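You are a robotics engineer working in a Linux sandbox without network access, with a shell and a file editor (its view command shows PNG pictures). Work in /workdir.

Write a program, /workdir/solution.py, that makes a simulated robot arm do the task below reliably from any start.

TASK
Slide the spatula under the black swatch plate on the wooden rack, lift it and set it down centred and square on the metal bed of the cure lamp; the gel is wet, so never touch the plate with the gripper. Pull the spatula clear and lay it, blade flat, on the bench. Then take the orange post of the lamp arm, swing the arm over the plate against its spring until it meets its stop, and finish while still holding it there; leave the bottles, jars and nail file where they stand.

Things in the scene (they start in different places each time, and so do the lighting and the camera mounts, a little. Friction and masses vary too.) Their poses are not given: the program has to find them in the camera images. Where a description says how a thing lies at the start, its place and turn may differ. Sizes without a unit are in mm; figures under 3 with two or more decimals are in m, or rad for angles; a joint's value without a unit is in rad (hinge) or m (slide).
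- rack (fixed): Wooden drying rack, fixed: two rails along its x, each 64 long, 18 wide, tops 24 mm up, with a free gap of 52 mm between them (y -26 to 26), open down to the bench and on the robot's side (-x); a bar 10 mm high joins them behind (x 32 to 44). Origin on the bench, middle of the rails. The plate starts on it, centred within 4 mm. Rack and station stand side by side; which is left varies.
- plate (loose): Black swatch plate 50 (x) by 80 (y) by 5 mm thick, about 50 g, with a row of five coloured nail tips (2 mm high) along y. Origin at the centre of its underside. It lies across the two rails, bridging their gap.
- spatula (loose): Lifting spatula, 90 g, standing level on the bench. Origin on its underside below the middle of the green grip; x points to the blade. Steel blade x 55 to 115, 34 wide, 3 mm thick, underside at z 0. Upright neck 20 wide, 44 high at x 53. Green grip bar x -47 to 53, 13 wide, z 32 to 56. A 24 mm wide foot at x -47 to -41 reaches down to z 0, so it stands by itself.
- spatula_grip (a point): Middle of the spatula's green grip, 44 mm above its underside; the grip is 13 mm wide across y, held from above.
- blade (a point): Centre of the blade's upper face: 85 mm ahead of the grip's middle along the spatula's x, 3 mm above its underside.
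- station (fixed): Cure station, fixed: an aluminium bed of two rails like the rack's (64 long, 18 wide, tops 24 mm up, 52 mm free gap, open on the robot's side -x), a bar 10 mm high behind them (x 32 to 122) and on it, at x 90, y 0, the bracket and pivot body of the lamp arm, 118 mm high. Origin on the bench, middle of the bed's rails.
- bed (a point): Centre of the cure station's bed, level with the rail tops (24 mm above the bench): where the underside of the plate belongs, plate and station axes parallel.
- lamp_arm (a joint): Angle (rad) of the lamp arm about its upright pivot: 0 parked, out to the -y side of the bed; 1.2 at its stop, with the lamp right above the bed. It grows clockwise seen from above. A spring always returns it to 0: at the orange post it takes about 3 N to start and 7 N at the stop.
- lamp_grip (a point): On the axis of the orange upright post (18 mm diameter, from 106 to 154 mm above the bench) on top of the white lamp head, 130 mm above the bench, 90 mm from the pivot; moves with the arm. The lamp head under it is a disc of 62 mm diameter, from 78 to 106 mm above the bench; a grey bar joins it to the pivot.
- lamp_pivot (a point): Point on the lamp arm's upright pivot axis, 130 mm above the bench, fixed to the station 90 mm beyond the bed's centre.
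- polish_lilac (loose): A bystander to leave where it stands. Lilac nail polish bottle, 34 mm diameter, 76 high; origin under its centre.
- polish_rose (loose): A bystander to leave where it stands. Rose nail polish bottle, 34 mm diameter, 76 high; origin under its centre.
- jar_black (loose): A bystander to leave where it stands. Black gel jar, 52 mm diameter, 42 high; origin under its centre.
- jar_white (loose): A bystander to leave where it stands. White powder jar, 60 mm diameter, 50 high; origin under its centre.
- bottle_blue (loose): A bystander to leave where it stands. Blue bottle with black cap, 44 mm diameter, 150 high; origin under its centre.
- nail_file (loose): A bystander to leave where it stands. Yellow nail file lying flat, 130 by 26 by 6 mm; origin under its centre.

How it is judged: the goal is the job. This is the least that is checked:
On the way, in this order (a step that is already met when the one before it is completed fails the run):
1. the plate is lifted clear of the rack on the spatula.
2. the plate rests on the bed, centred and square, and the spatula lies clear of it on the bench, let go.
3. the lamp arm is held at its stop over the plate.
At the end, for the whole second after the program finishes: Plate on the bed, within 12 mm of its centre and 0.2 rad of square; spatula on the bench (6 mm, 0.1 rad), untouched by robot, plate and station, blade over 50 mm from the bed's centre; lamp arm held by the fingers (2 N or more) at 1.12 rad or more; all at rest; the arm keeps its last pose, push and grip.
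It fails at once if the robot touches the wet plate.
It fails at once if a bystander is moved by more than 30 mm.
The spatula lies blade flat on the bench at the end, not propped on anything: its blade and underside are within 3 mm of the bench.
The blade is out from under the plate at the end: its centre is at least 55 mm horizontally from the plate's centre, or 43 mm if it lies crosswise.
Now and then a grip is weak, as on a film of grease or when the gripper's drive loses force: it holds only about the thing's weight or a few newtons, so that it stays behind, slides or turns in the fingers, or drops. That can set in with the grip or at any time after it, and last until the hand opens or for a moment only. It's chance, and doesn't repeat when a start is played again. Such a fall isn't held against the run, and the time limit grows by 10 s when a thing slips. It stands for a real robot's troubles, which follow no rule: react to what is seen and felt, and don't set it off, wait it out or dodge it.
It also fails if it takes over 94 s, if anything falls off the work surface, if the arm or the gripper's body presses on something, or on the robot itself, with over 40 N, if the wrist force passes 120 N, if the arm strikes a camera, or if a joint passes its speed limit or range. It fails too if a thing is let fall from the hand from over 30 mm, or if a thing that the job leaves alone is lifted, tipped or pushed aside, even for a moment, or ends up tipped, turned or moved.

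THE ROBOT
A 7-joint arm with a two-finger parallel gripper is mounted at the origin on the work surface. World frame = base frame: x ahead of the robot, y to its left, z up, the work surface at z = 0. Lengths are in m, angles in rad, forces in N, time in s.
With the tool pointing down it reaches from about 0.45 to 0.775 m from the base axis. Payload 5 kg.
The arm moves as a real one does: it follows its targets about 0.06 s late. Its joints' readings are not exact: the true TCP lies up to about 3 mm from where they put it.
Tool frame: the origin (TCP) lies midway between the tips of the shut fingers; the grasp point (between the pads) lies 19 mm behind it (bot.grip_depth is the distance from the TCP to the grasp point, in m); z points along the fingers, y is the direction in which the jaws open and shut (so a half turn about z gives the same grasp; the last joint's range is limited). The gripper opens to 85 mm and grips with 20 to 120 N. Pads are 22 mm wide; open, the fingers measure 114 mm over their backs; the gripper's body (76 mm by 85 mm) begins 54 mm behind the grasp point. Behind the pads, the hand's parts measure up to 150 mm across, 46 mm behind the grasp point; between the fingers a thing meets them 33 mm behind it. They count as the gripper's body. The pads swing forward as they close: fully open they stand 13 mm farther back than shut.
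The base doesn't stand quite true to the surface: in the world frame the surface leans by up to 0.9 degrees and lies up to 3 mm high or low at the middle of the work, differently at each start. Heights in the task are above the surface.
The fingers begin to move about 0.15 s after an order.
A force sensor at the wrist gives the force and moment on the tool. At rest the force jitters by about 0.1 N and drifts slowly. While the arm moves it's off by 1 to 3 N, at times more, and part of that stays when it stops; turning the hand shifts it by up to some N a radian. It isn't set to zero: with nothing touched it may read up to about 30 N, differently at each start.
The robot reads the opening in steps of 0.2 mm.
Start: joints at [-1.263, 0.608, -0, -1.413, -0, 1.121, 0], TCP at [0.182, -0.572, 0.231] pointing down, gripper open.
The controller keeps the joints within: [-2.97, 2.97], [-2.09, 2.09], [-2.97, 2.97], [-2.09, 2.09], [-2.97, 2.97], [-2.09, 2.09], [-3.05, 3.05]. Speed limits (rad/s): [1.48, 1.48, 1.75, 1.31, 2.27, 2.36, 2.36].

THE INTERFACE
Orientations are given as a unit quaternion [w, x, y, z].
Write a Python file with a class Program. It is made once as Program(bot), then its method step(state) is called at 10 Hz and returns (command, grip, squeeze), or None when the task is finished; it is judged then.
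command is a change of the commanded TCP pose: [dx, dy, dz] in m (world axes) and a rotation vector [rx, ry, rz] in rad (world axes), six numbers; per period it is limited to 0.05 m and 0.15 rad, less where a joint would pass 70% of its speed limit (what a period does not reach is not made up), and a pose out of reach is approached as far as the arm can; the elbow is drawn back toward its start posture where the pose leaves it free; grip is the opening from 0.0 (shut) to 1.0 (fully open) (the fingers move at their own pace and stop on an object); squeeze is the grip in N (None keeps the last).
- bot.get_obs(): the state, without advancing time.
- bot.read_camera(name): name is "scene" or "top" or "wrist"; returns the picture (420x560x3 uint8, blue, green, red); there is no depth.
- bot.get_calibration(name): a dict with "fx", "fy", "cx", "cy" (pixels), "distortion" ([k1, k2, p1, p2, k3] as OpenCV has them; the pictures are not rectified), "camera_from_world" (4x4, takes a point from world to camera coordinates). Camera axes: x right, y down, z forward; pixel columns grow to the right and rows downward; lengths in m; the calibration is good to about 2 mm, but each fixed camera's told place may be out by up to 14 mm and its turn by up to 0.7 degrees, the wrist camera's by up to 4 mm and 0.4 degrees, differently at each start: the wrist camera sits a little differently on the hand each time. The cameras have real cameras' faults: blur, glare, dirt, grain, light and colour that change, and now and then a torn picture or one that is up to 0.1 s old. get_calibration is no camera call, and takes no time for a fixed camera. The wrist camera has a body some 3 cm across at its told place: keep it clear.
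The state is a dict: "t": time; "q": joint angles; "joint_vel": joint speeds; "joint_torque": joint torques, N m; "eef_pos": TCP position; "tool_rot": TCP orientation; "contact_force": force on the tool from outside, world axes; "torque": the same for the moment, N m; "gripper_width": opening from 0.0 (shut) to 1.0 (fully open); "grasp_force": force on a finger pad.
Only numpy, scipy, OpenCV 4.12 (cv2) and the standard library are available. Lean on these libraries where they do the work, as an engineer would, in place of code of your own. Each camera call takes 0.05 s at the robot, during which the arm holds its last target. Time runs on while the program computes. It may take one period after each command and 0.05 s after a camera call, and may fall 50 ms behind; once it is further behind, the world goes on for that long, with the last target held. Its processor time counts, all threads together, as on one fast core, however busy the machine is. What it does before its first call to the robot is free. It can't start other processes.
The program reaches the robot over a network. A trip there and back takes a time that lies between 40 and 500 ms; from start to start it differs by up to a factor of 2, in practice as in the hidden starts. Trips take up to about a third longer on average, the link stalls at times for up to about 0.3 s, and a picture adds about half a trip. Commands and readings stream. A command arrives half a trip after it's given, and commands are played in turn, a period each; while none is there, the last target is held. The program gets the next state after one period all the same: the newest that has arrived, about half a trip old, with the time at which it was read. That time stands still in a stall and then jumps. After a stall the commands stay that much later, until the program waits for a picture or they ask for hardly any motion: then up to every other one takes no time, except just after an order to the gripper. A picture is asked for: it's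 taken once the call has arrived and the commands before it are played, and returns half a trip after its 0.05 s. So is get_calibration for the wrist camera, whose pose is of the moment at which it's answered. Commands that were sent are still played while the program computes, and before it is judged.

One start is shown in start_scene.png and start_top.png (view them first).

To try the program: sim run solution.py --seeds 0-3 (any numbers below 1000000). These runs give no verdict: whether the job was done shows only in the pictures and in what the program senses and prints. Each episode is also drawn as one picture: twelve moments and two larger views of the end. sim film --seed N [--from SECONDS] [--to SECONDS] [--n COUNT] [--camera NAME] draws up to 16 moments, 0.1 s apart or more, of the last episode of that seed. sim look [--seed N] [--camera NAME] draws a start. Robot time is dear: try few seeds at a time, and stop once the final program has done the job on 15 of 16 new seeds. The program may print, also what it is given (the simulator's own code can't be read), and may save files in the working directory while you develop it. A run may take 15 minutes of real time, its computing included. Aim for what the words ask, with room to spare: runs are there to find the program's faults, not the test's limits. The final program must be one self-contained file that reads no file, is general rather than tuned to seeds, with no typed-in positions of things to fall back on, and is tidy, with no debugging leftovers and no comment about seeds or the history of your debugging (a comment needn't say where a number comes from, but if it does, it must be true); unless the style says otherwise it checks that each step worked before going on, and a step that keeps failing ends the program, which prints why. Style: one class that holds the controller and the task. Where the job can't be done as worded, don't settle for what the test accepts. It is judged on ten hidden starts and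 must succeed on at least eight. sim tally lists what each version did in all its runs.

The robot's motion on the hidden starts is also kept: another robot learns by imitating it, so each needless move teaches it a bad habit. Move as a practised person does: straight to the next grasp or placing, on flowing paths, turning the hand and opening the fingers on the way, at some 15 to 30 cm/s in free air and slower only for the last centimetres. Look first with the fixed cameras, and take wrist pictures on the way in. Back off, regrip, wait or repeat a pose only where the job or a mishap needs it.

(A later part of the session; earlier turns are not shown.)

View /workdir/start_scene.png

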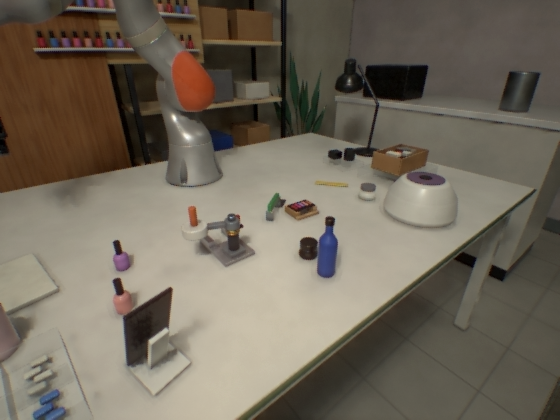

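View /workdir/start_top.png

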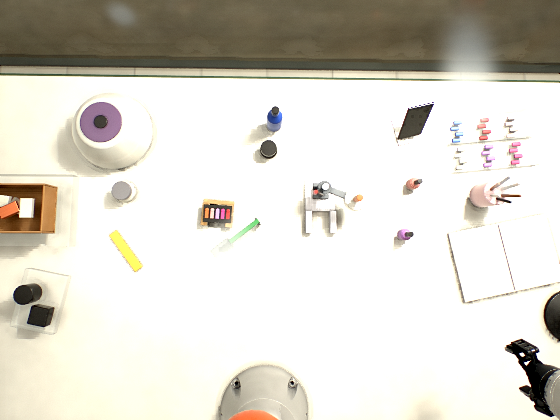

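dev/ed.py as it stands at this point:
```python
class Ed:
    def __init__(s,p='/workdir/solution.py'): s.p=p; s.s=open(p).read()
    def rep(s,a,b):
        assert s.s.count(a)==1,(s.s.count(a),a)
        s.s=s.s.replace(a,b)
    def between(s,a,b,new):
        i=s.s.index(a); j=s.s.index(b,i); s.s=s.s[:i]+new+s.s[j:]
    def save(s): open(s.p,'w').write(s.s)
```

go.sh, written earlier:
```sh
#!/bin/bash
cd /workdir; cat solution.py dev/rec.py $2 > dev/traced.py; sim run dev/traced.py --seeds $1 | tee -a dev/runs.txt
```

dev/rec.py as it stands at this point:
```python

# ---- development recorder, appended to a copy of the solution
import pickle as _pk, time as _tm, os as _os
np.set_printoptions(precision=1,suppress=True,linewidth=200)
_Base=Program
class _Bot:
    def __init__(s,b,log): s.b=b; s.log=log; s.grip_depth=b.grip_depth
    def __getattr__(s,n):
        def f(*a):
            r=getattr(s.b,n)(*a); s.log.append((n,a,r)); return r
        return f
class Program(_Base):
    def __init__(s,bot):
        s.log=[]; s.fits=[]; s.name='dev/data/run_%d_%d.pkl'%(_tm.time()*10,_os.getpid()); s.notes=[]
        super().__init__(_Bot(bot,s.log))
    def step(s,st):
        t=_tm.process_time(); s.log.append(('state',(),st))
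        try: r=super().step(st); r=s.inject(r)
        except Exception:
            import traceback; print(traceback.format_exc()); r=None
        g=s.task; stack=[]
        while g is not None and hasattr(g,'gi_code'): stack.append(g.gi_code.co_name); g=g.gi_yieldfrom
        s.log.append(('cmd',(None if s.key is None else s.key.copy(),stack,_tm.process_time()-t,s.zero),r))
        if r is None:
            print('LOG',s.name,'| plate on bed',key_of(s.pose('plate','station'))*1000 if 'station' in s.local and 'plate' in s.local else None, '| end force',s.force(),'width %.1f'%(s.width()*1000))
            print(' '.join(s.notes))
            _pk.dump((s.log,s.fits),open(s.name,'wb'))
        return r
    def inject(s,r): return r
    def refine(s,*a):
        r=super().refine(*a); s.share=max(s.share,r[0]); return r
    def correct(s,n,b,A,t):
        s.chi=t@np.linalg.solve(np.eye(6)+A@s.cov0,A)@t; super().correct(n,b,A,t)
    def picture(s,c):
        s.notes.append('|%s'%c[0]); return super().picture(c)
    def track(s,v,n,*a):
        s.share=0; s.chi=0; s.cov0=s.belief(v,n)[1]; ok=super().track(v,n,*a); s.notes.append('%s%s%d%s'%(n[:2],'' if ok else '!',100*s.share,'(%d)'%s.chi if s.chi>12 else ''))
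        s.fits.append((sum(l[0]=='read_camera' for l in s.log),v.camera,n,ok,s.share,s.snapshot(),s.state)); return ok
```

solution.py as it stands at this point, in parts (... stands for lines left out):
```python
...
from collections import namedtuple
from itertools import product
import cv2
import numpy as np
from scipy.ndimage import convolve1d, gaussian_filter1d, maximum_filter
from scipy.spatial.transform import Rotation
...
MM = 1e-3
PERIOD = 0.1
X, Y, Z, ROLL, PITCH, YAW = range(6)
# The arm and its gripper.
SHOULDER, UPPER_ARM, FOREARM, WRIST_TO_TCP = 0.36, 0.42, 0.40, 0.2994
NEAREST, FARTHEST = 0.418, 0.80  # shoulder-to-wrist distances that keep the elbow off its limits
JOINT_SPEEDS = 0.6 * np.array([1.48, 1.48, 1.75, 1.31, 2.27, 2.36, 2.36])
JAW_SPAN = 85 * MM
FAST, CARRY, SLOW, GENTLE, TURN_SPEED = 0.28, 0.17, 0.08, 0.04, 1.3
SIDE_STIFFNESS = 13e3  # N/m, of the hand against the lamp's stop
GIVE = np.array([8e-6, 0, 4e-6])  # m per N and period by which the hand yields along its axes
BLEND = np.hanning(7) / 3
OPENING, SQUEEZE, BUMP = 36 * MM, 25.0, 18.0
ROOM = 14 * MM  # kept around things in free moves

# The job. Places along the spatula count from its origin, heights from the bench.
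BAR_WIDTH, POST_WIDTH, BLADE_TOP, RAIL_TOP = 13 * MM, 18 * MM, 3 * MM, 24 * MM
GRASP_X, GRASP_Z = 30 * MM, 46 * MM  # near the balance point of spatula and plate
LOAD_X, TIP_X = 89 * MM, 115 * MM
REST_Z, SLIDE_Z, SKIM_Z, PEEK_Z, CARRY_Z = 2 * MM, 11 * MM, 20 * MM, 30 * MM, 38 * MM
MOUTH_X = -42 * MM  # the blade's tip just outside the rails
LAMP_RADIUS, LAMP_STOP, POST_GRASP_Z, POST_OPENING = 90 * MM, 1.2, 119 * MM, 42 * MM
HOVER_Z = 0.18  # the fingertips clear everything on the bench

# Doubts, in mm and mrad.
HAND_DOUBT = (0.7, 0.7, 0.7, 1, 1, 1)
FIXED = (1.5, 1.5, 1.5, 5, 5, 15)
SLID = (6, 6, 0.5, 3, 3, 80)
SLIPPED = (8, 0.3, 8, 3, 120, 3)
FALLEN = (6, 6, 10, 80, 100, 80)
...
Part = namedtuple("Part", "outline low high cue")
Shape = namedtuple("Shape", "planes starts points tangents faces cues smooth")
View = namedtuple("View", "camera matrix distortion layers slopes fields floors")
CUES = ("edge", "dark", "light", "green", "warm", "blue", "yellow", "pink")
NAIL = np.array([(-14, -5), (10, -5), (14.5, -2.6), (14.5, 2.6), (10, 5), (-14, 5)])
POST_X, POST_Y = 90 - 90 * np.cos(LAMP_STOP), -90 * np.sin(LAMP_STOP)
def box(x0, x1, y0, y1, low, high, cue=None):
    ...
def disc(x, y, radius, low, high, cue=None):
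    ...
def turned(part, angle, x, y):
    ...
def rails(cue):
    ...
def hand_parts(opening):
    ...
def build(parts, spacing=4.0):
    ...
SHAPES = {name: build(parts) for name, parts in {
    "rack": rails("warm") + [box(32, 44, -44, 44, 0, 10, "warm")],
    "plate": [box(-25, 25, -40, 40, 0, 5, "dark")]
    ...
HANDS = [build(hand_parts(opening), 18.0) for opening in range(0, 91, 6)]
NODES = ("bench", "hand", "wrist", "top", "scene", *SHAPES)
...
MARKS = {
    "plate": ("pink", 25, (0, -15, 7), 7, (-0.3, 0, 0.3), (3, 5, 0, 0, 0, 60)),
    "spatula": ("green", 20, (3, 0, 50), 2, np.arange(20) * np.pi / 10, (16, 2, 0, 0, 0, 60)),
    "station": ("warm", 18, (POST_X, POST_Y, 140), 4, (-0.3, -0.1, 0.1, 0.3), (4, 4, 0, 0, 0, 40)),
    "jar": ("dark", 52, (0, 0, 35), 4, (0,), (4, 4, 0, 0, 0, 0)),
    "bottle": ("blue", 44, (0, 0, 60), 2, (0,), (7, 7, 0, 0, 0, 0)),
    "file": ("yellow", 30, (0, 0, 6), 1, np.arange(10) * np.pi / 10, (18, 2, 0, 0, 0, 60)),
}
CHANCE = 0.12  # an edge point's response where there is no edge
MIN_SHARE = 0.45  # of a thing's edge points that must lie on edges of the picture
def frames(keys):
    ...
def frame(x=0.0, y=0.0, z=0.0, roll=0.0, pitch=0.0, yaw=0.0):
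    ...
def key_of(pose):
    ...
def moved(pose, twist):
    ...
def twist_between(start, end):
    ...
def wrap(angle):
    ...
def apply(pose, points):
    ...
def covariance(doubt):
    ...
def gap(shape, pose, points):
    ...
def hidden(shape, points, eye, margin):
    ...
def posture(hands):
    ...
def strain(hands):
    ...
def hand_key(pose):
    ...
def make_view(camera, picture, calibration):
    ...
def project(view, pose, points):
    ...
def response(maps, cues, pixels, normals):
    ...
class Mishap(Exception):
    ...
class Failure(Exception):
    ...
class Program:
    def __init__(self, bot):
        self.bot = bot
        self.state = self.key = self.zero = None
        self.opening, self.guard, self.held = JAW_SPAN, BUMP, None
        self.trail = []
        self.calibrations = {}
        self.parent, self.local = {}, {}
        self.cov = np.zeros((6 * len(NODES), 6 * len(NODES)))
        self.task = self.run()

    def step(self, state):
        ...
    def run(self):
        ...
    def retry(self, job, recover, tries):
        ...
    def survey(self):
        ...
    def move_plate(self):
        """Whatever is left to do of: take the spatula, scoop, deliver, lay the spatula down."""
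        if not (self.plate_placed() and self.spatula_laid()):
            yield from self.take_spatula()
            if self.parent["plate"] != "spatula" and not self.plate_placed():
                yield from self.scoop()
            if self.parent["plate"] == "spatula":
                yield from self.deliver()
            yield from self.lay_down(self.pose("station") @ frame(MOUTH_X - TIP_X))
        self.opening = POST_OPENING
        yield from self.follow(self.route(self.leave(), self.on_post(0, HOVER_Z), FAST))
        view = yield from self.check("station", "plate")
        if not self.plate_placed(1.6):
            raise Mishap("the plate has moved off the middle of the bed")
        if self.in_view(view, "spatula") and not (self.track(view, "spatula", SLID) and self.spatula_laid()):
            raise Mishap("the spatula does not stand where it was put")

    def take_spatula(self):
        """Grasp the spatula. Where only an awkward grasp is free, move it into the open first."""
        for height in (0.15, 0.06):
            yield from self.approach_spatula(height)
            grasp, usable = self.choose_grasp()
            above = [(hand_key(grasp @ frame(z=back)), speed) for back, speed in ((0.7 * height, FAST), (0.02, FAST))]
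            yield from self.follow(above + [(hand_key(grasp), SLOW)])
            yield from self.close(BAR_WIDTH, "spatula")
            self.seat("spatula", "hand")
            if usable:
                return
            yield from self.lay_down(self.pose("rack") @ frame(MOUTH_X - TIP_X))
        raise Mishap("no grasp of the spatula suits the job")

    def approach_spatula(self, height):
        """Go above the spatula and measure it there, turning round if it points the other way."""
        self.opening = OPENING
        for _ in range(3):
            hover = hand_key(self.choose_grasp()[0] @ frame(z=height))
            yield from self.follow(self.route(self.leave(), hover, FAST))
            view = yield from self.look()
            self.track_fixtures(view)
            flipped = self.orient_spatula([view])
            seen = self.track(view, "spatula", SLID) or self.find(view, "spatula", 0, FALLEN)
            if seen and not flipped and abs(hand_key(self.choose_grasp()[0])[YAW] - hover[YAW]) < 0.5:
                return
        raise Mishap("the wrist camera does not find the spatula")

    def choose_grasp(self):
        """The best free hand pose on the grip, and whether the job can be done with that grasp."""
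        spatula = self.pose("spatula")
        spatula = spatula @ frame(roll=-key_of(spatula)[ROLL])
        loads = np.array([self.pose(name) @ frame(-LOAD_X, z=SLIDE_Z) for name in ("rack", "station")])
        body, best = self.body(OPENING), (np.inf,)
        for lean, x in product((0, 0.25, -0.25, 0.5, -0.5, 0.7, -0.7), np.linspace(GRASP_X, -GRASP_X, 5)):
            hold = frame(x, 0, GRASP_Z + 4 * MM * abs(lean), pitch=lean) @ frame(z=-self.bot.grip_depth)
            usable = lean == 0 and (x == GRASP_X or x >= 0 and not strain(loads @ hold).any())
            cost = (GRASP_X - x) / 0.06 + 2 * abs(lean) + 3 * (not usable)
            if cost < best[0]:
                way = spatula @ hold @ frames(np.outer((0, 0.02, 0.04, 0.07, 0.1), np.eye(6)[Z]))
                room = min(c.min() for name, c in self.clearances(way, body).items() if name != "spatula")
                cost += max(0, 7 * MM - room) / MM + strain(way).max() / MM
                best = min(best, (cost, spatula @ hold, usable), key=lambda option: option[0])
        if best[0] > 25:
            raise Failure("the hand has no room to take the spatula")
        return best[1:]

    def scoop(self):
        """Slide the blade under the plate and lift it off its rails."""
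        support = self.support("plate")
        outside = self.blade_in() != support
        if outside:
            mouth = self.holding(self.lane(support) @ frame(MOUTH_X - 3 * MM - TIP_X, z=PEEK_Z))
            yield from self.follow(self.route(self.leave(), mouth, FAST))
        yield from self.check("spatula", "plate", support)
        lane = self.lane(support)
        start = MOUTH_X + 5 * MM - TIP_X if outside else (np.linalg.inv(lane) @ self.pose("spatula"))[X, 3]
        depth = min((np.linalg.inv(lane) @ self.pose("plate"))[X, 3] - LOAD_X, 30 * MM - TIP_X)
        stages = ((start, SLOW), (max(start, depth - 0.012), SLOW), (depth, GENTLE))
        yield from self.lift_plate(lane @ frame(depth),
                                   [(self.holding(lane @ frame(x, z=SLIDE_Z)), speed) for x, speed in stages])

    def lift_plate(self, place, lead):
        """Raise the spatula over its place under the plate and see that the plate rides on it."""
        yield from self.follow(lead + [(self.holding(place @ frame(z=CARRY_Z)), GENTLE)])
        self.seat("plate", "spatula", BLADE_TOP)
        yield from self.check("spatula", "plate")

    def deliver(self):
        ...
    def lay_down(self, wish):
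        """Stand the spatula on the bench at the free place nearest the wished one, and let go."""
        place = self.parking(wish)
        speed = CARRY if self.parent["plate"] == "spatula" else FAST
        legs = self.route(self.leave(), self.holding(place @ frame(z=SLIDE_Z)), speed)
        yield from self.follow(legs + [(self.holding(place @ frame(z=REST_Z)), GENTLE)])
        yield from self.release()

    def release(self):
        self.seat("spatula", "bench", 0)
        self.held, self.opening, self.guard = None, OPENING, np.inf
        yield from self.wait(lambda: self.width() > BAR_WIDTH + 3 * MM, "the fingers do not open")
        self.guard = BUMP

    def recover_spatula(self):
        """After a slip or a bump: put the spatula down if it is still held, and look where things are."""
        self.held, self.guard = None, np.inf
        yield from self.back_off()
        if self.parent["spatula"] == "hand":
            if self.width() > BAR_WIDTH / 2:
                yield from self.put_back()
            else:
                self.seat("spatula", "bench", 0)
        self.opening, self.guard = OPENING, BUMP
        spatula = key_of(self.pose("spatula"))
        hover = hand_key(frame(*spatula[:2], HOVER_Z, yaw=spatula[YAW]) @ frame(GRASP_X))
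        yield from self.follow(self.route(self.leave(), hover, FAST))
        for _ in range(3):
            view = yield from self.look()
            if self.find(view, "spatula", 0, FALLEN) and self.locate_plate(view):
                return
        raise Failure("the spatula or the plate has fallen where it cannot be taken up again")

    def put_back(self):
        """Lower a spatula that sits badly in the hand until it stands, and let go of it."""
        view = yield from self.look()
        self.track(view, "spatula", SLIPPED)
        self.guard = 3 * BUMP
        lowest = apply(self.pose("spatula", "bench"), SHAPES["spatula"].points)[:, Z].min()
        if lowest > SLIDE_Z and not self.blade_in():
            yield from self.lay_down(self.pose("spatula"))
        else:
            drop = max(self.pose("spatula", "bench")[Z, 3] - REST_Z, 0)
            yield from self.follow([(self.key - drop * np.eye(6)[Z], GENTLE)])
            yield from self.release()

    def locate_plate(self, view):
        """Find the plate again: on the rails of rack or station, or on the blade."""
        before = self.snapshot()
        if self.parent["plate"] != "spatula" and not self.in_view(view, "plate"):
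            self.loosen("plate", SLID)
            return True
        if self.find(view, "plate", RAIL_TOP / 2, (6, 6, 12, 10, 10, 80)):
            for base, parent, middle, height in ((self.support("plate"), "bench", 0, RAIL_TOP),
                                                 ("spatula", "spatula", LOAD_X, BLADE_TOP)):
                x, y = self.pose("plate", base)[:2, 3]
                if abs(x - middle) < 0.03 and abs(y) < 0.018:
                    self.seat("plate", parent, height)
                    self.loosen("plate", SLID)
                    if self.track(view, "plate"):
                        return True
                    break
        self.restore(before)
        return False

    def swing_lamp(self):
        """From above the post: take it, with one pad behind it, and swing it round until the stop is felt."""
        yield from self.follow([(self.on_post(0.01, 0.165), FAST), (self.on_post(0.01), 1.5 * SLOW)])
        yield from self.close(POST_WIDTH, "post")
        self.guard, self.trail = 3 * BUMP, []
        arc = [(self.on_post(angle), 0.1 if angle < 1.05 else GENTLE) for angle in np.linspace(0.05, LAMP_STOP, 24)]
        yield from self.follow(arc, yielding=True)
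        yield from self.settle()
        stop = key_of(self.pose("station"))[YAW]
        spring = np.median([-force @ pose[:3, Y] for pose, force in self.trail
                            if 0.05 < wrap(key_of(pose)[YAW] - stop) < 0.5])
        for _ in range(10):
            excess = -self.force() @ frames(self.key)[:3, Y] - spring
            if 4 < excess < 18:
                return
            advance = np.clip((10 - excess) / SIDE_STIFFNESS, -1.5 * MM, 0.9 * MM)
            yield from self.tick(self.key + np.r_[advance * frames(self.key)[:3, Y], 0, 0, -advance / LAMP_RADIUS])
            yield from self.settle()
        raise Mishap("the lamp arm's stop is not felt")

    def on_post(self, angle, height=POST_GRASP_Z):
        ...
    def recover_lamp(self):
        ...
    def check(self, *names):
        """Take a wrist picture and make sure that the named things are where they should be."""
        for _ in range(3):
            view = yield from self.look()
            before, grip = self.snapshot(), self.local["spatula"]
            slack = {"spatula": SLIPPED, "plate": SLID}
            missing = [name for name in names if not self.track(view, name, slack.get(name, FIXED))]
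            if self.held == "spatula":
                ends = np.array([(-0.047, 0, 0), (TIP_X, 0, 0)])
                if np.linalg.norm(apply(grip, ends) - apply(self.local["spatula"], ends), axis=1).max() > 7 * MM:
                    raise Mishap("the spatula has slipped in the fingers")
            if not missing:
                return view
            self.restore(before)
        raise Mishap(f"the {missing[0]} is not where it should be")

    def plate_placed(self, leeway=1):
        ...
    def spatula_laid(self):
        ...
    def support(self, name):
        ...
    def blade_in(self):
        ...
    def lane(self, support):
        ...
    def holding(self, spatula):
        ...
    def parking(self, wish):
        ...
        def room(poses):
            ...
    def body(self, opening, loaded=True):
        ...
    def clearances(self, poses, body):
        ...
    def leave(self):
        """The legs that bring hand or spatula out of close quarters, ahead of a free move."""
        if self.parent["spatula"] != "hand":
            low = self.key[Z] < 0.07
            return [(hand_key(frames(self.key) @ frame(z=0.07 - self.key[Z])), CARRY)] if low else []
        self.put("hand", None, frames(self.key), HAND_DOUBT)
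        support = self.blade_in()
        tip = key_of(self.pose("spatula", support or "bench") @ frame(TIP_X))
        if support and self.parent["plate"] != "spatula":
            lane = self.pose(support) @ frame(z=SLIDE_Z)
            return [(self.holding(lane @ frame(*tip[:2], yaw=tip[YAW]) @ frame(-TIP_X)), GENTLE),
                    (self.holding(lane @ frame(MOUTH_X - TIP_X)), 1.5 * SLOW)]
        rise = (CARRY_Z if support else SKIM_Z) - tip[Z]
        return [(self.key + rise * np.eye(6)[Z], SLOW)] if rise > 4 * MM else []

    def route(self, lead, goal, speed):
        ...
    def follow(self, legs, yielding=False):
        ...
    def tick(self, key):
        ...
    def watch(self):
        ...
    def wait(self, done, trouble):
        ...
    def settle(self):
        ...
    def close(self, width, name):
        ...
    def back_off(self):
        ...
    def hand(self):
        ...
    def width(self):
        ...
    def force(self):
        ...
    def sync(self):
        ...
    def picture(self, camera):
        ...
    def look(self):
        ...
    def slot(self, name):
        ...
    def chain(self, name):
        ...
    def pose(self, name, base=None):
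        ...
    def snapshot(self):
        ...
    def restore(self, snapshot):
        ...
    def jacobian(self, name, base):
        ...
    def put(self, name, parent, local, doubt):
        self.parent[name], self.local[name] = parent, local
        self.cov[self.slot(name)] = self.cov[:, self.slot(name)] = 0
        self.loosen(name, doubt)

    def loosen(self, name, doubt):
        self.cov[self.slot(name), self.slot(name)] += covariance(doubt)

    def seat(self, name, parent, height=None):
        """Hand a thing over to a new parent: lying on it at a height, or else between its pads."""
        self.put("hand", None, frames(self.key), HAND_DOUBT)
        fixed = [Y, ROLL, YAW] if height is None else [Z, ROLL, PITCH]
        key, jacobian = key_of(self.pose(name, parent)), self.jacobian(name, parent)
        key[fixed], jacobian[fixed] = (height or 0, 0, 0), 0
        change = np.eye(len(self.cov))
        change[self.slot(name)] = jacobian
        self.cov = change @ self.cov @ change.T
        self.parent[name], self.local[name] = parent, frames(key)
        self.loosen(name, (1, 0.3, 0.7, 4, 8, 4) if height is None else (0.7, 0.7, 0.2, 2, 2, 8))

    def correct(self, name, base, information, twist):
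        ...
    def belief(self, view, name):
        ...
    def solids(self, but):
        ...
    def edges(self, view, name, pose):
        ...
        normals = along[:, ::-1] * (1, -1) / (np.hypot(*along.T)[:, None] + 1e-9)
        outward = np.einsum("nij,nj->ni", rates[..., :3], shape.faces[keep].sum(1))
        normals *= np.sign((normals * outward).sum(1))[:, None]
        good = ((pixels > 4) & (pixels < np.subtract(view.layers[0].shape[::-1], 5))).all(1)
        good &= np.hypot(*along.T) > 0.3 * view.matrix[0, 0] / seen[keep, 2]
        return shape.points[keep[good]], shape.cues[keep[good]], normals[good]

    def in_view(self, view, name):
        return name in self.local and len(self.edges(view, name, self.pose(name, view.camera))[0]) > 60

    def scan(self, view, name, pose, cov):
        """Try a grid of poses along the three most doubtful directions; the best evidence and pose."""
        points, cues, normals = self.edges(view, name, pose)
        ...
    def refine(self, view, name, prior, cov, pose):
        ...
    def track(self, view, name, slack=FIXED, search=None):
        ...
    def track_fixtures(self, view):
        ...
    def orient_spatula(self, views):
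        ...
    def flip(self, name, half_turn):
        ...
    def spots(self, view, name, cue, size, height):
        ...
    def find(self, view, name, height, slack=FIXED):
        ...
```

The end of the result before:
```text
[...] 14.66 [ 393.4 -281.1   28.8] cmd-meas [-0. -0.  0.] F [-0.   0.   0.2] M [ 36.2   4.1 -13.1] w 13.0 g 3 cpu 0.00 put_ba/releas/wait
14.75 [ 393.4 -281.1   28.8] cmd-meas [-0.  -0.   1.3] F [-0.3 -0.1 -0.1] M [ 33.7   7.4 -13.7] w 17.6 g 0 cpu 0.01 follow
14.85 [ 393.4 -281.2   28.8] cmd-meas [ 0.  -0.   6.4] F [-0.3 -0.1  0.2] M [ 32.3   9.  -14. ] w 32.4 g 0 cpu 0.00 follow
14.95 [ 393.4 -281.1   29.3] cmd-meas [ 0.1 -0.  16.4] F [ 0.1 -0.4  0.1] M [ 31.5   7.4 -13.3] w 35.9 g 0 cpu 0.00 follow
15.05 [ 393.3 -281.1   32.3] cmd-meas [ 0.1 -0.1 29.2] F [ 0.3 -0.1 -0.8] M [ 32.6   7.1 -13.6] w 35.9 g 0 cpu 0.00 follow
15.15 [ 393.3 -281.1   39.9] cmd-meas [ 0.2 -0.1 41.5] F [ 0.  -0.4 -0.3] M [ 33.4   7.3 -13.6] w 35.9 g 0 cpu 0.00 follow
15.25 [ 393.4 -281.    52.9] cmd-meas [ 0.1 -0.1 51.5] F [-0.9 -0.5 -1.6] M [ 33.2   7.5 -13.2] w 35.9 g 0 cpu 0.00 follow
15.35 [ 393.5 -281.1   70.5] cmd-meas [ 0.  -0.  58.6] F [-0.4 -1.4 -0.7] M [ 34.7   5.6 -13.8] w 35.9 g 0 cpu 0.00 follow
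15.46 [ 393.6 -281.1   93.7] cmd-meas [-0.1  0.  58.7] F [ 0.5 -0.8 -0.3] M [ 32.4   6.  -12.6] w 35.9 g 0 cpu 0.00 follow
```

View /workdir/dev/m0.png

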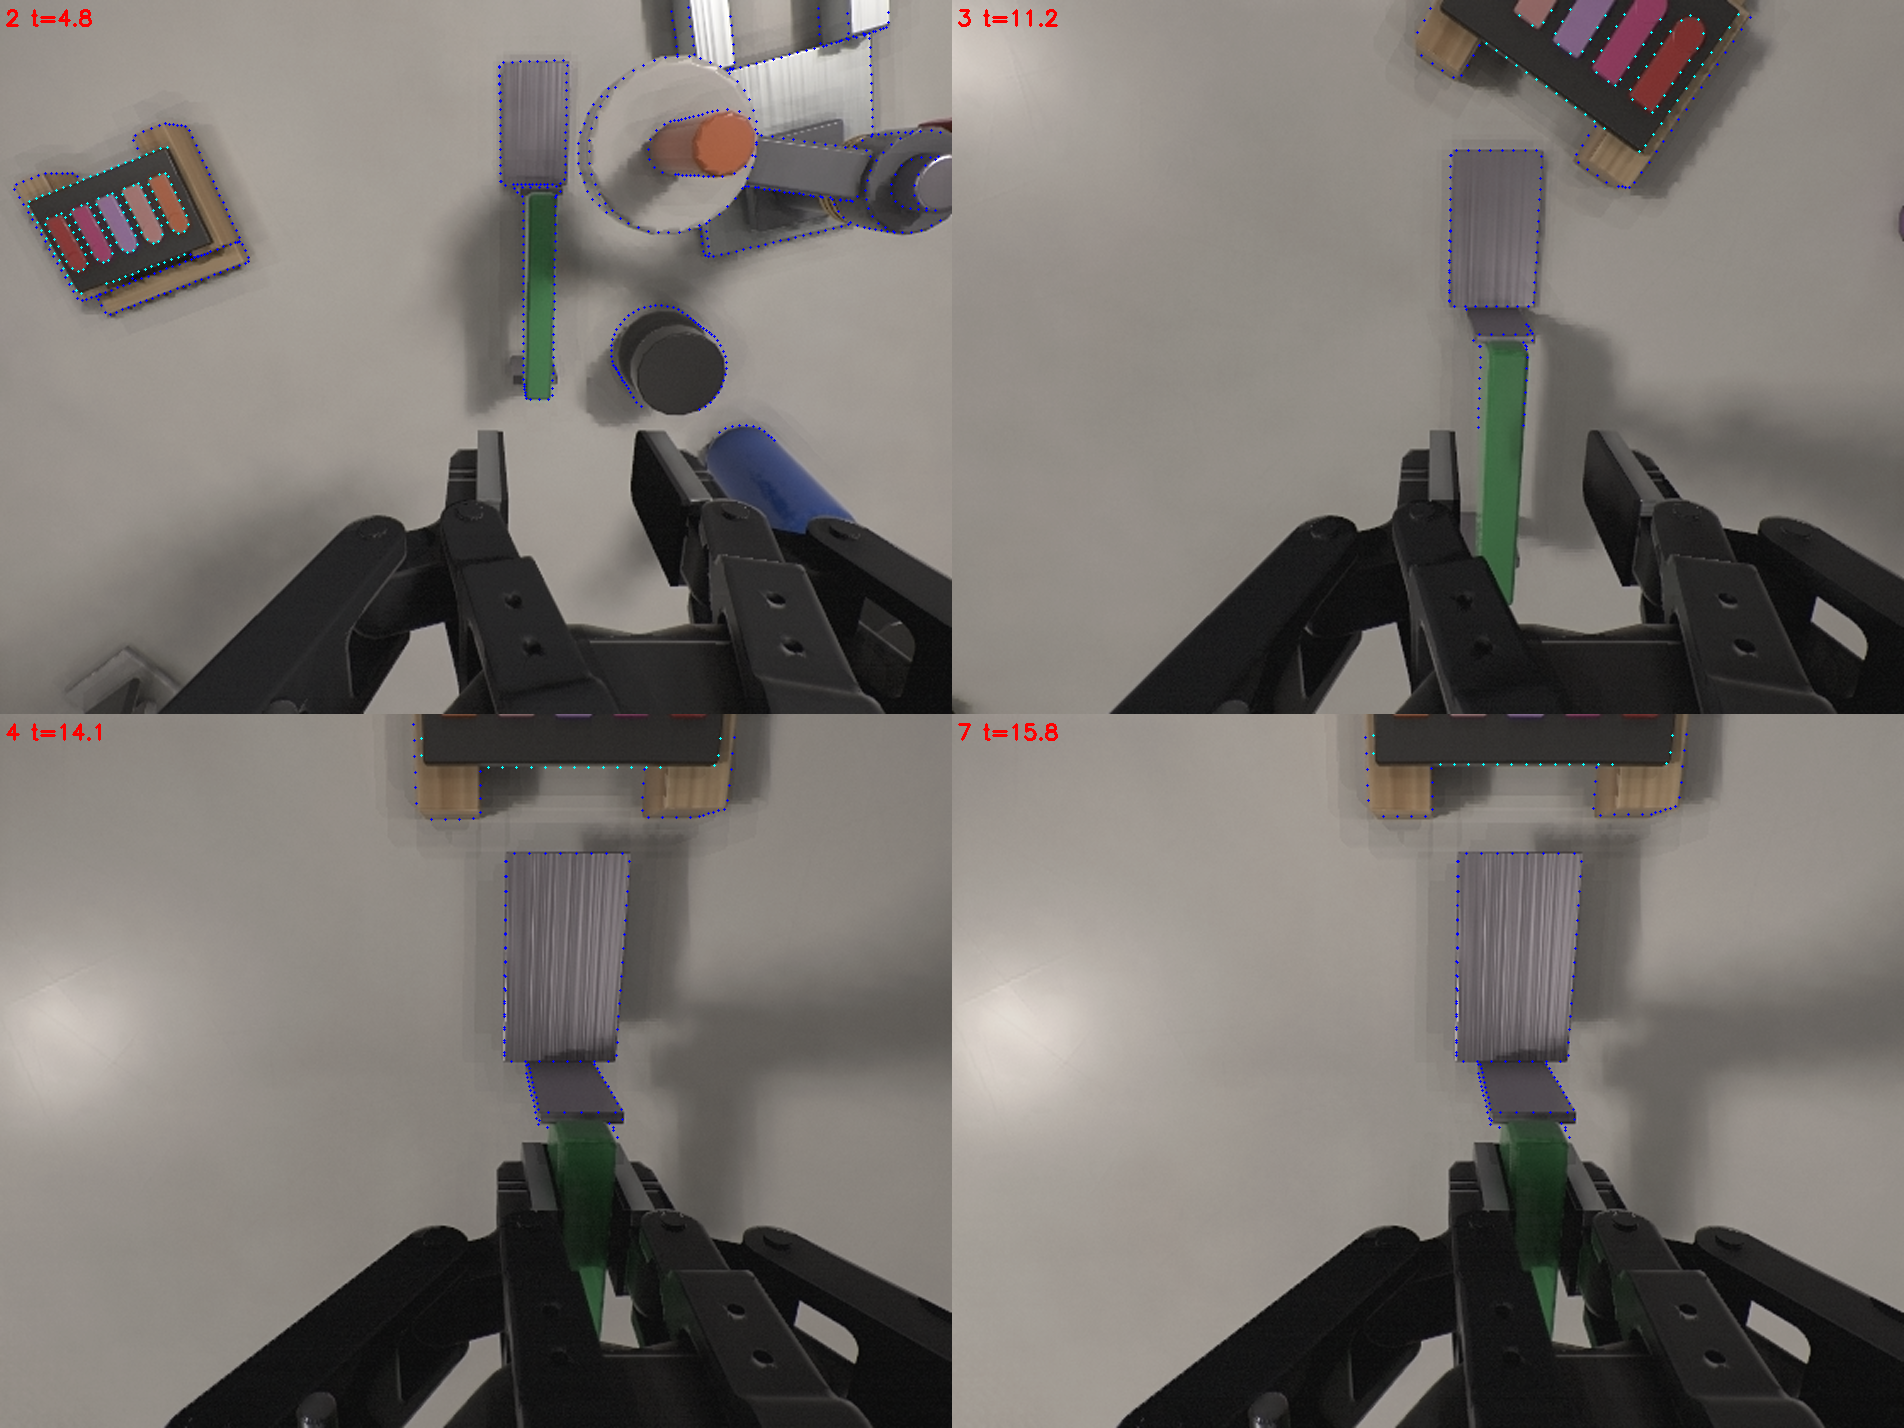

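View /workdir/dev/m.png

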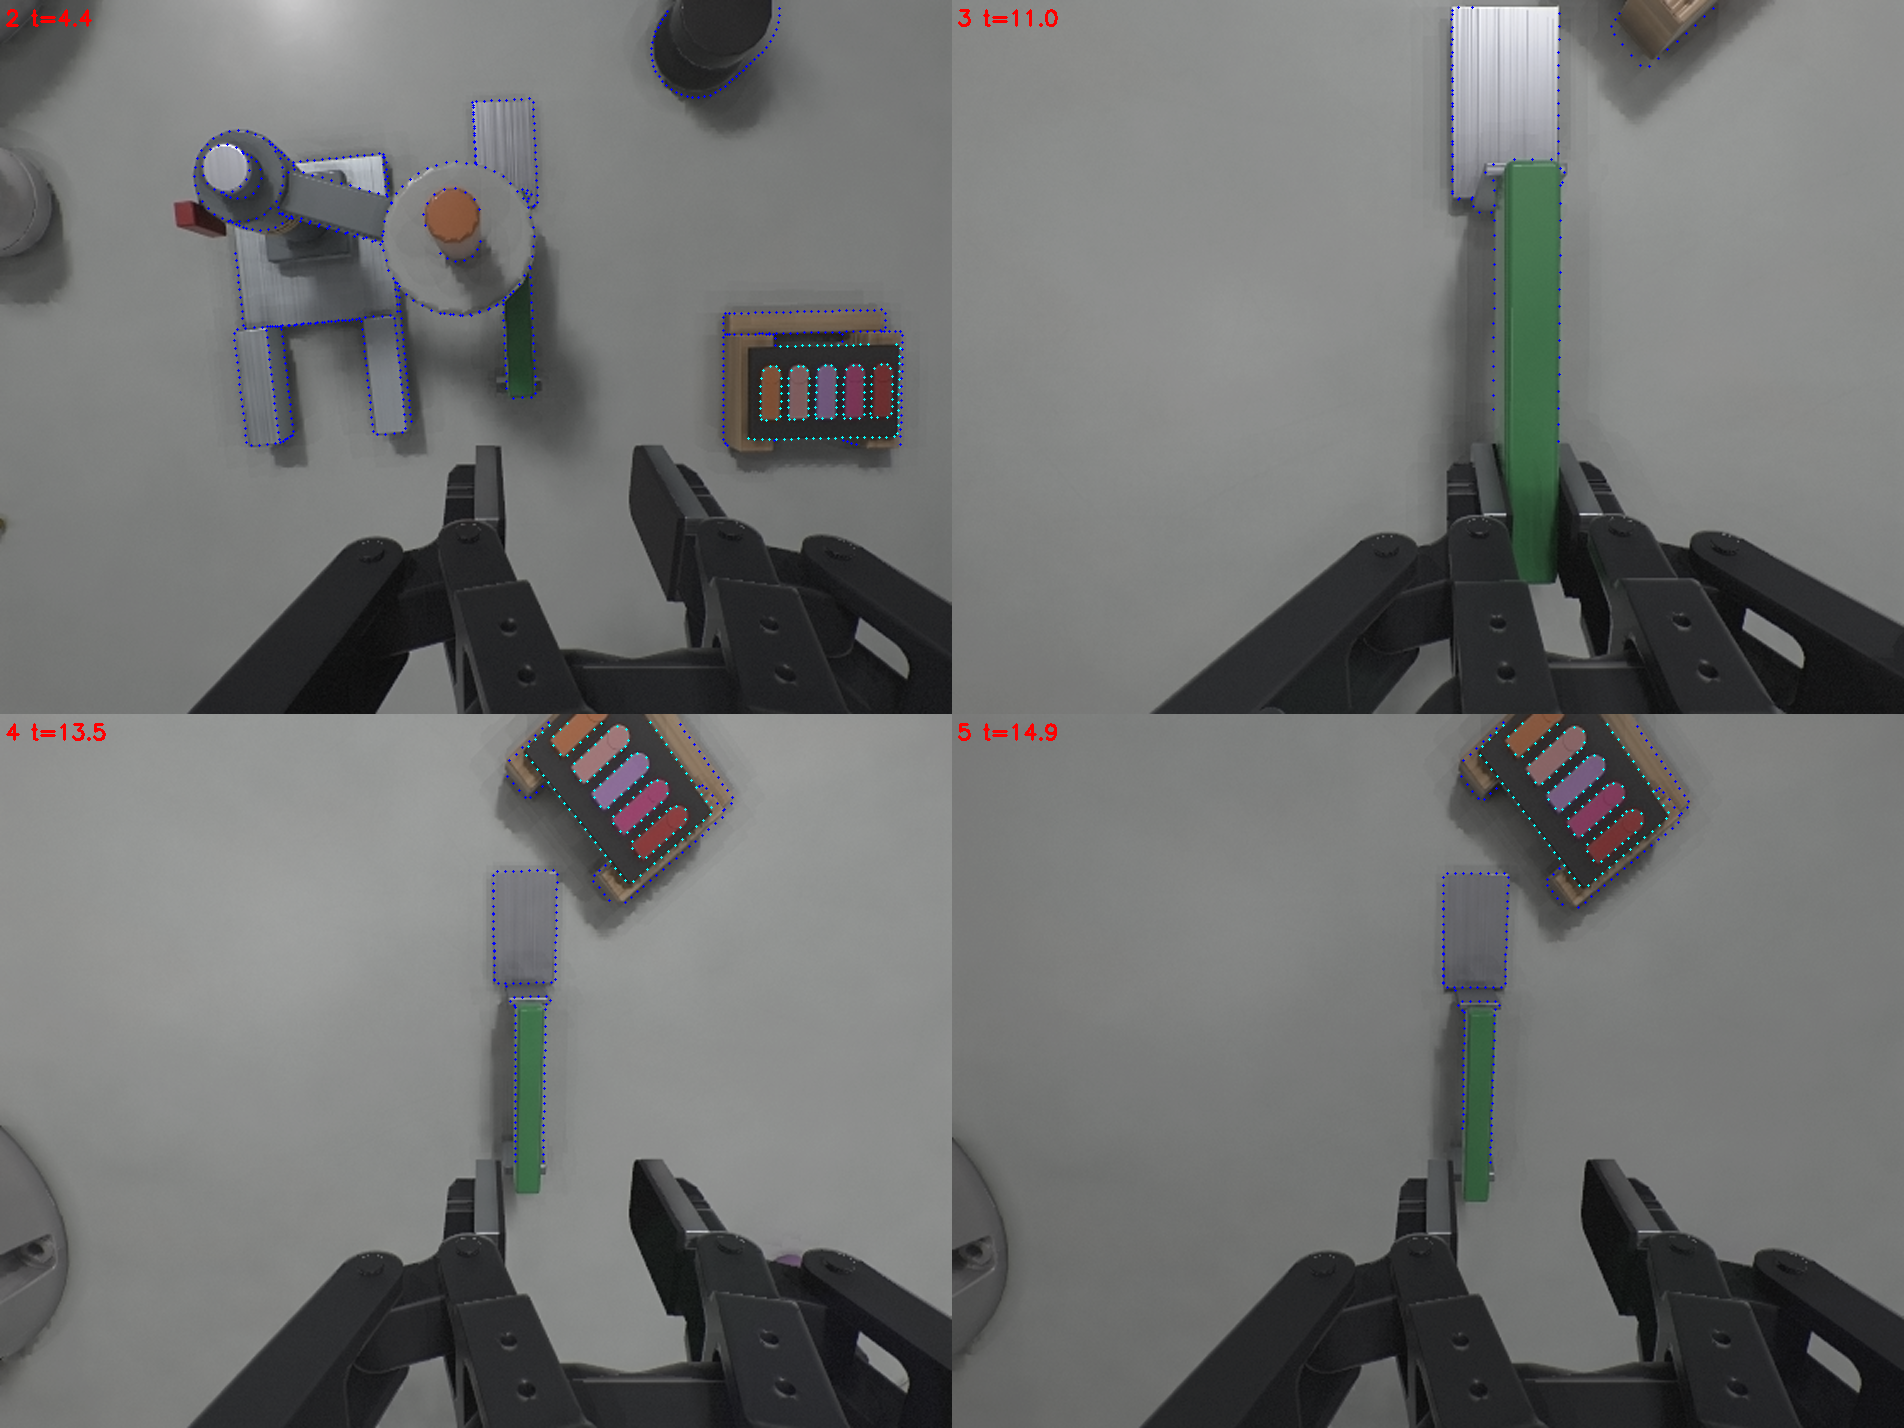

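```bash
cd /workdir; python3 - <<'E'
import sys; sys.path.insert(0,'dev')
from ed import Ed
e=Ed()
e.rep("REST_Z, SLIDE_Z, SKIM_Z, PEEK_Z, CARRY_Z = 2 * MM, 11 * MM, 20 * MM, 30 * MM, 38 * MM","SLIDE_Z, SKIM_Z, PEEK_Z, CARRY_Z = 11 * MM, 20 * MM, 34 * MM, 38 * MM")
e.rep("GIVE = np.array([8e-6, 0, 4e-6])","GIVE = np.array([11e-6, 0, 4e-6])")
e.rep("self.trail = []\n        self.calibrations","self.trail, self.upset = [], False\n        self.calibrations")
e.between("        if not (self.plate_placed() and self.spatula_laid()):","            if self.parent[\"plate\"] != \"spatula\" and not",'''        yield from self.approach_spatula(0.15)
        if not (self.plate_placed() and self.spatula_laid()):
            yield from self.take_spatula()
''')
e.between("    def take_spatula(self):","    def choose_grasp(self):",'''    def approach_spatula(self, height):
        """Go above the spatula and measure it there; after a mishap, search for it and for the plate."""
        self.opening = OPENING
        for rise in (0, 0, 0.1):
            hover = hand_key(self.choose_grasp()[1] @ frame(z=height + rise))
            if np.abs(hover - self.key).max() > 0.02:
                yield from self.follow(self.route(self.leave(), hover, FAST))
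            view = yield from self.look()
            if self.upset:
                self.upset = not (self.find(view, "spatula", 0, FALLEN) and self.locate_plate(view))
                seen = not self.upset
            else:
                self.track_fixtures(view)
                self.orient_spatula([view])
                seen = self.track(view, "spatula", SLID) or self.find(view, "spatula", 0, FALLEN)
            if seen and np.abs(hand_key(self.choose_grasp()[1]) - hover)[3:].max() < 0.5:
                return
        raise Failure("the spatula and the plate are not found standing where they can be taken up")

    def take_spatula(self):
        """Grasp the spatula from above it. If only an awkward grasp is free, move it into the open first."""
        for _ in range(2):
            cost, grasp, usable = self.choose_grasp()
            if cost > 25:
                raise Failure("the hand has no room to take the spatula")
            back = 0.7 * (np.linalg.inv(grasp) @ frames(self.key))[Z, 3]
            yield from self.follow([(hand_key(grasp @ frame(z=z)), speed)
                                    for z, speed in ((back, FAST), (0.02, FAST), (0, SLOW))])
            yield from self.close(BAR_WIDTH, "spatula")
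            self.seat("spatula", "hand")
            if usable:
                return
            yield from self.lay_down(self.pose("rack") @ frame(MOUTH_X - 0.03 - TIP_X))
            yield from self.approach_spatula(0.06)
        raise Mishap("no grasp of the spatula suits the job")

''')
e.rep('''"""The best free hand pose on the grip, and whether the job can be done with that grasp."""''','''"""The best hand pose on the grip: its cost, the pose, and whether the job can be done with it."""''')
e.rep("""        if best[0] > 25:
            raise Failure("the hand has no room to take the spatula")
        return best[1:]
""","        return best\n")
e.between("        outside = self.blade_in() != support","    def lift_plate(",'''        outside = self.blade_in() != support or self.pose("spatula", "bench")[Z, 3] > SKIM_Z
        if outside:
            peek = self.holding(self.lane(support) @ frame(self.load_x(support) - RUN_IN, z=PEEK_Z))
            yield from self.follow(self.route(self.leave(), peek, FAST))
        yield from self.check("spatula", "plate", support)
        lane, end = self.lane(support), self.load_x(support)
        start = end - RUN_IN if outside else min(end, (np.linalg.inv(lane) @ self.pose("spatula"))[X, 3])
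        stages = [(start, PEEK_Z - 5 * MM, SLOW)] * outside + [
            (start, SLIDE_Z, SLOW), (max(start, end - 0.012), SLIDE_Z, SLOW), (end, SLIDE_Z, GENTLE)]
        yield from self.lift_plate(lane @ frame(end),
                                   [(self.holding(lane @ frame(x, z=z)), speed) for x, z, speed in stages])

    def load_x(self, support):
        """Where along a support the spatula must be to lift the plate, its tip short of the back bar."""
        return min(self.pose("plate", support)[X, 3] - LOAD_X, 30 * MM - TIP_X)

''')
e.rep("MOUTH_X = -42 * MM","RUN_IN = 62 * MM  # the slide from just short of the plate to right under it\nMOUTH_X = -42 * MM")
e.rep("""        yield from self.follow(legs + [(self.holding(place @ frame(z=REST_Z)), GENTLE)])
        yield from self.release()
""","""        yield from self.follow(legs + [(self.holding(place @ frame(z=self.rest_height(place))), GENTLE)])
        yield from self.release()

    def rest_height(self, place):
        \"\"\"The hair's breadth left under the spatula when it is let go, as the stiff arm would press hard.\"\"\"
        before = self.snapshot()
        self.put("hand", None, place @ self.pose("hand", "spatula"), HAND_DOUBT)
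        ends = np.array([(0, 0, 1, 0, -x, 0) for x in (TAIL_X, TIP_X)]) @ self.jacobian("spatula", "bench")
        doubt = np.sqrt(np.diag(ends @ self.cov @ ends.T).max())
        self.restore(before)
        return min(2 * doubt, 7 * MM)
""")
e.rep("LOAD_X, TIP_X = 89 * MM, 115 * MM","TAIL_X, LOAD_X, TIP_X = -47 * MM, 89 * MM, 115 * MM")
e.rep("ends = np.array([(-0.047, 0, 0), (TIP_X, 0, 0)])","ends = np.array([(TAIL_X, 0, 0), (TIP_X, 0, 0)])")
e.between("    def recover_spatula(self):","    def locate_plate(",'''    def recover_spatula(self):
        """After a slip or a bump: stop, and put the spatula down if it is still held."""
        self.held, self.guard, self.upset = None, np.inf, True
        where = key_of(self.hand())
        yield from self.back_off()
        if self.parent["spatula"] == "hand":
            if self.width() > BAR_WIDTH / 2:
                yield from self.put_back()
            else:
                self.seat("spatula", "bench", 0, where)
        self.guard = BUMP

    def put_back(self):
        """Lower a spatula that sits badly in the hand until it stands, and let go of it."""
        view = yield from self.look()
        seen = self.track(view, "spatula", SLIPPED)
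        self.guard = 3 * BUMP
        spatula = self.pose("spatula", "bench")
        lowest = apply(spatula, SHAPES["spatula"].points)[:, Z].min()
        if seen and lowest > SLIDE_Z and not self.blade_in():
            yield from self.lay_down(self.pose("spatula"))
            return
        drop = (spatula @ (GRASP_X, 0, 0, 1))[Z] - (4 * MM if seen else SKIM_Z)
        if drop > 0:
            yield from self.follow([(self.key - drop * np.eye(6)[Z], GENTLE)])
        yield from self.release()

''')
e.rep("def seat(self, name, parent, height=None):","def seat(self, name, parent, height=None, hand=None):")
e.rep("""        self.put("hand", None, frames(self.key), HAND_DOUBT)
        fixed""","""        self.put("hand", None, frames(self.key if hand is None else hand), HAND_DOUBT)
        fixed""")
e.rep("""            missing = [name for name in names if not self.track(view, name, slack.get(name, FIXED))]
""","""            missing = [name for name in names
                       if not self.track(view, name, slack.get(name, FIXED)) and self.in_view(view, name, 30)]
""")
e.rep("def in_view(self, view, name):","def in_view(self, view, name, points=60):")
e.rep("[0]) > 60","[0]) > points")
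e.rep("""            yield from self.tick(self.key + np.r_[advance * frames(self.key)[:3, Y], 0, 0, -advance / LAMP_RADIUS])
""","""            axes = frames(self.key)[:3, :3]
            shift = axes @ (5 * GIVE * (self.force() @ axes) + (0, advance, 0))
            yield from self.tick(self.key + np.r_[shift, 0, 0, -advance / LAMP_RADIUS])
""")
e.save()
e=Ed('dev/rec.py')
e.rep("    def inject(s,r): return r","""    def inject(s,r): return r
    def rest_height(s,p):
        h=super().rest_height(p); s.notes.append('[rest %.1f]'%(h*1000)); return h""")
e.save()
E
cat > dev/inj.py <<'E'

# ---- development only: stand-in for a slip, the fingers loosen briefly and the program is not told
_Rec=Program
class Program(_Rec):
    count=0; left=0; done=False; mask=0
    def step(s,st):
        if s.mask>0:
            s.mask-=1; st=dict(st,grasp_force=25.0)
        return super().step(st)
    def watch(s):
        if s.mask>0: s.state=dict(s.state,grasp_force=25.0)
        super().watch()
    def inject(s,r):
        if r is None: return r
        g=s.task; stack=[]
        while g is not None and hasattr(g,'gi_code'): stack.append(g.gi_code.co_name); g=g.gi_yieldfrom
        if not s.done and '/'.join(stack).endswith(PHASE+'/follow/tick'):
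            s.count+=1
            if s.count==TICK: s.done=True; s.left=LONG; s.mask=LONG+10; print('%.1f s: INJECT'%s.state['t'],PHASE)
        if s.left>0 and r[1]==0:
            s.left-=1; return r[0],WIDE/85,r[2]
        return r
E
inj(){ (cat dev/inj.py; echo "PHASE,TICK,LONG,WIDE='$2',$3,$4,$5") > dev/inj_now.py; dev/go.sh $1 dev/inj_now.py; }; declare -f inj > dev/inj.sh
OMP_NUM_THREADS=1 python3 dev/dry.py 0 5 11 22; inj 5 deliver 10 3 14; inj 6 scoop 14 3 14; inj 7 lift_plate 17 3 14
```

```text
0 t 22.0 looks 6 len 2.21 lift 51 strain 0.0 q7 2.90 cpu 0.36 clear rack 4.8@9.6 [-0.132 -0.071  0.84 ] ok
5 t 25.5 looks 7 len 2.51 lift 56 strain 0.0 q7 2.78 cpu 0.23 clear rack 4.3@13.1 [-0.157  0.    -0.   ] ok
11 t 20.4 looks 6 len 2.01 lift 73 strain 1.3 q7 1.62 cpu 0.07 clear rack 5.4@8.3 [-0.139 -0.061  0.56 ] ok
22 t 25.9 looks 7 len 2.32 lift 56 strain 1.9 q7 3.07 cpu 0.48 clear station 3.0@5.5 [-0.157  0.     0.   ] ok
seed 5: ran (28.65 s, 1.33 s of it while the program computed)
  peaks (forces smoothed over 0.04 s; joint_speed as a share of its limit): {'wrist_N': 5.58, 'joint_speed': 0.52}
  printed:
    17.6 s: INJECT deliver
    18.3 s: the spatula has slipped out of the grip
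    Stopped: the spatula and the plate are not found standing where they can be taken up
    LOG dev/data/run_17992201328_25408.pkl | plate on bed [-166.9 -221.9    3.2    0.3    0.5 3059.6] | end force [0. 0. 0.] width 35.9
    |t |s pl100 sp90 st80 ja100 bo100 fi98 ra90 |w pl91 ra78 st65 sp68 [rest 4.8] |w sp83 |w sp77 pl90 ra100 |w sp76 pl85 |w sp91(14) pl92(18) |w sp75(23) pl85 pl85 |w ra89 st81 sp72(13)
seed 5 drawn, picture: /workdir/pics/film_10_5.png
1 run
seed 6: ran (17.33 s, 1.37 s of it while the program computed)
  peaks (forces smoothed over 0.04 s; joint_speed as a share of its limit): {'wrist_N': 4.55, 'joint_speed': 0.54}
  printed:
    7.8 s: INJECT scoop
    8.5 s: the spatula has slipped out of the grip
    Stopped: the spatula and the plate are not found standing where they can be taken up
    LOG dev/data/run_17992201585_26412.pkl | plate on bed [-38.8 296.   24.2   0.2   0.5 -65.2] | end force [0. 0. 0.] width 35.9
    |t |s pl91 sp92 st82 ja100 bo100 fi100 ra94 |w pl88 ra60 sp78 |w sp51 pl93(42) pl93 |w pl92 ra84 sp46(52) |w pl100 ra82 st72 sp!41 sp49(16)
seed 6 drawn, picture: /workdir/pics/film_11_6.png
1 run
seed 7: ran (21.33 s, 1.05 s of it while the program computed)
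  peaks (forces smoothed over 0.04 s; joint_speed as a share of its limit): {'wrist_N': 4.87, 'joint_speed': 0.54}
  printed:
    10.0 s: INJECT lift_plate
    10.7 s: the spatula has slipped out of the grip
    Stopped: the spatula and the plate are not found standing where they can be taken up
    LOG dev/data/run_17992201793_27403.pkl | plate on bed [ -58.9 -314.8   23.9    0.1   -0.2 -274.1] | end force [0. 0. 0.] width 35.9
    |t |s pl88 sp92 st80 ja97 bo98 fi100 ra85 |w pl83 ra75 sp81 |w sp79 pl87 ra97 |w sp89(17) pl87(44) pl87 |w sp76(18) |w pl88 ra86 st71 sp53(12)
seed 7 drawn, picture: /workdir/pics/film_12_7.png
1 run
```

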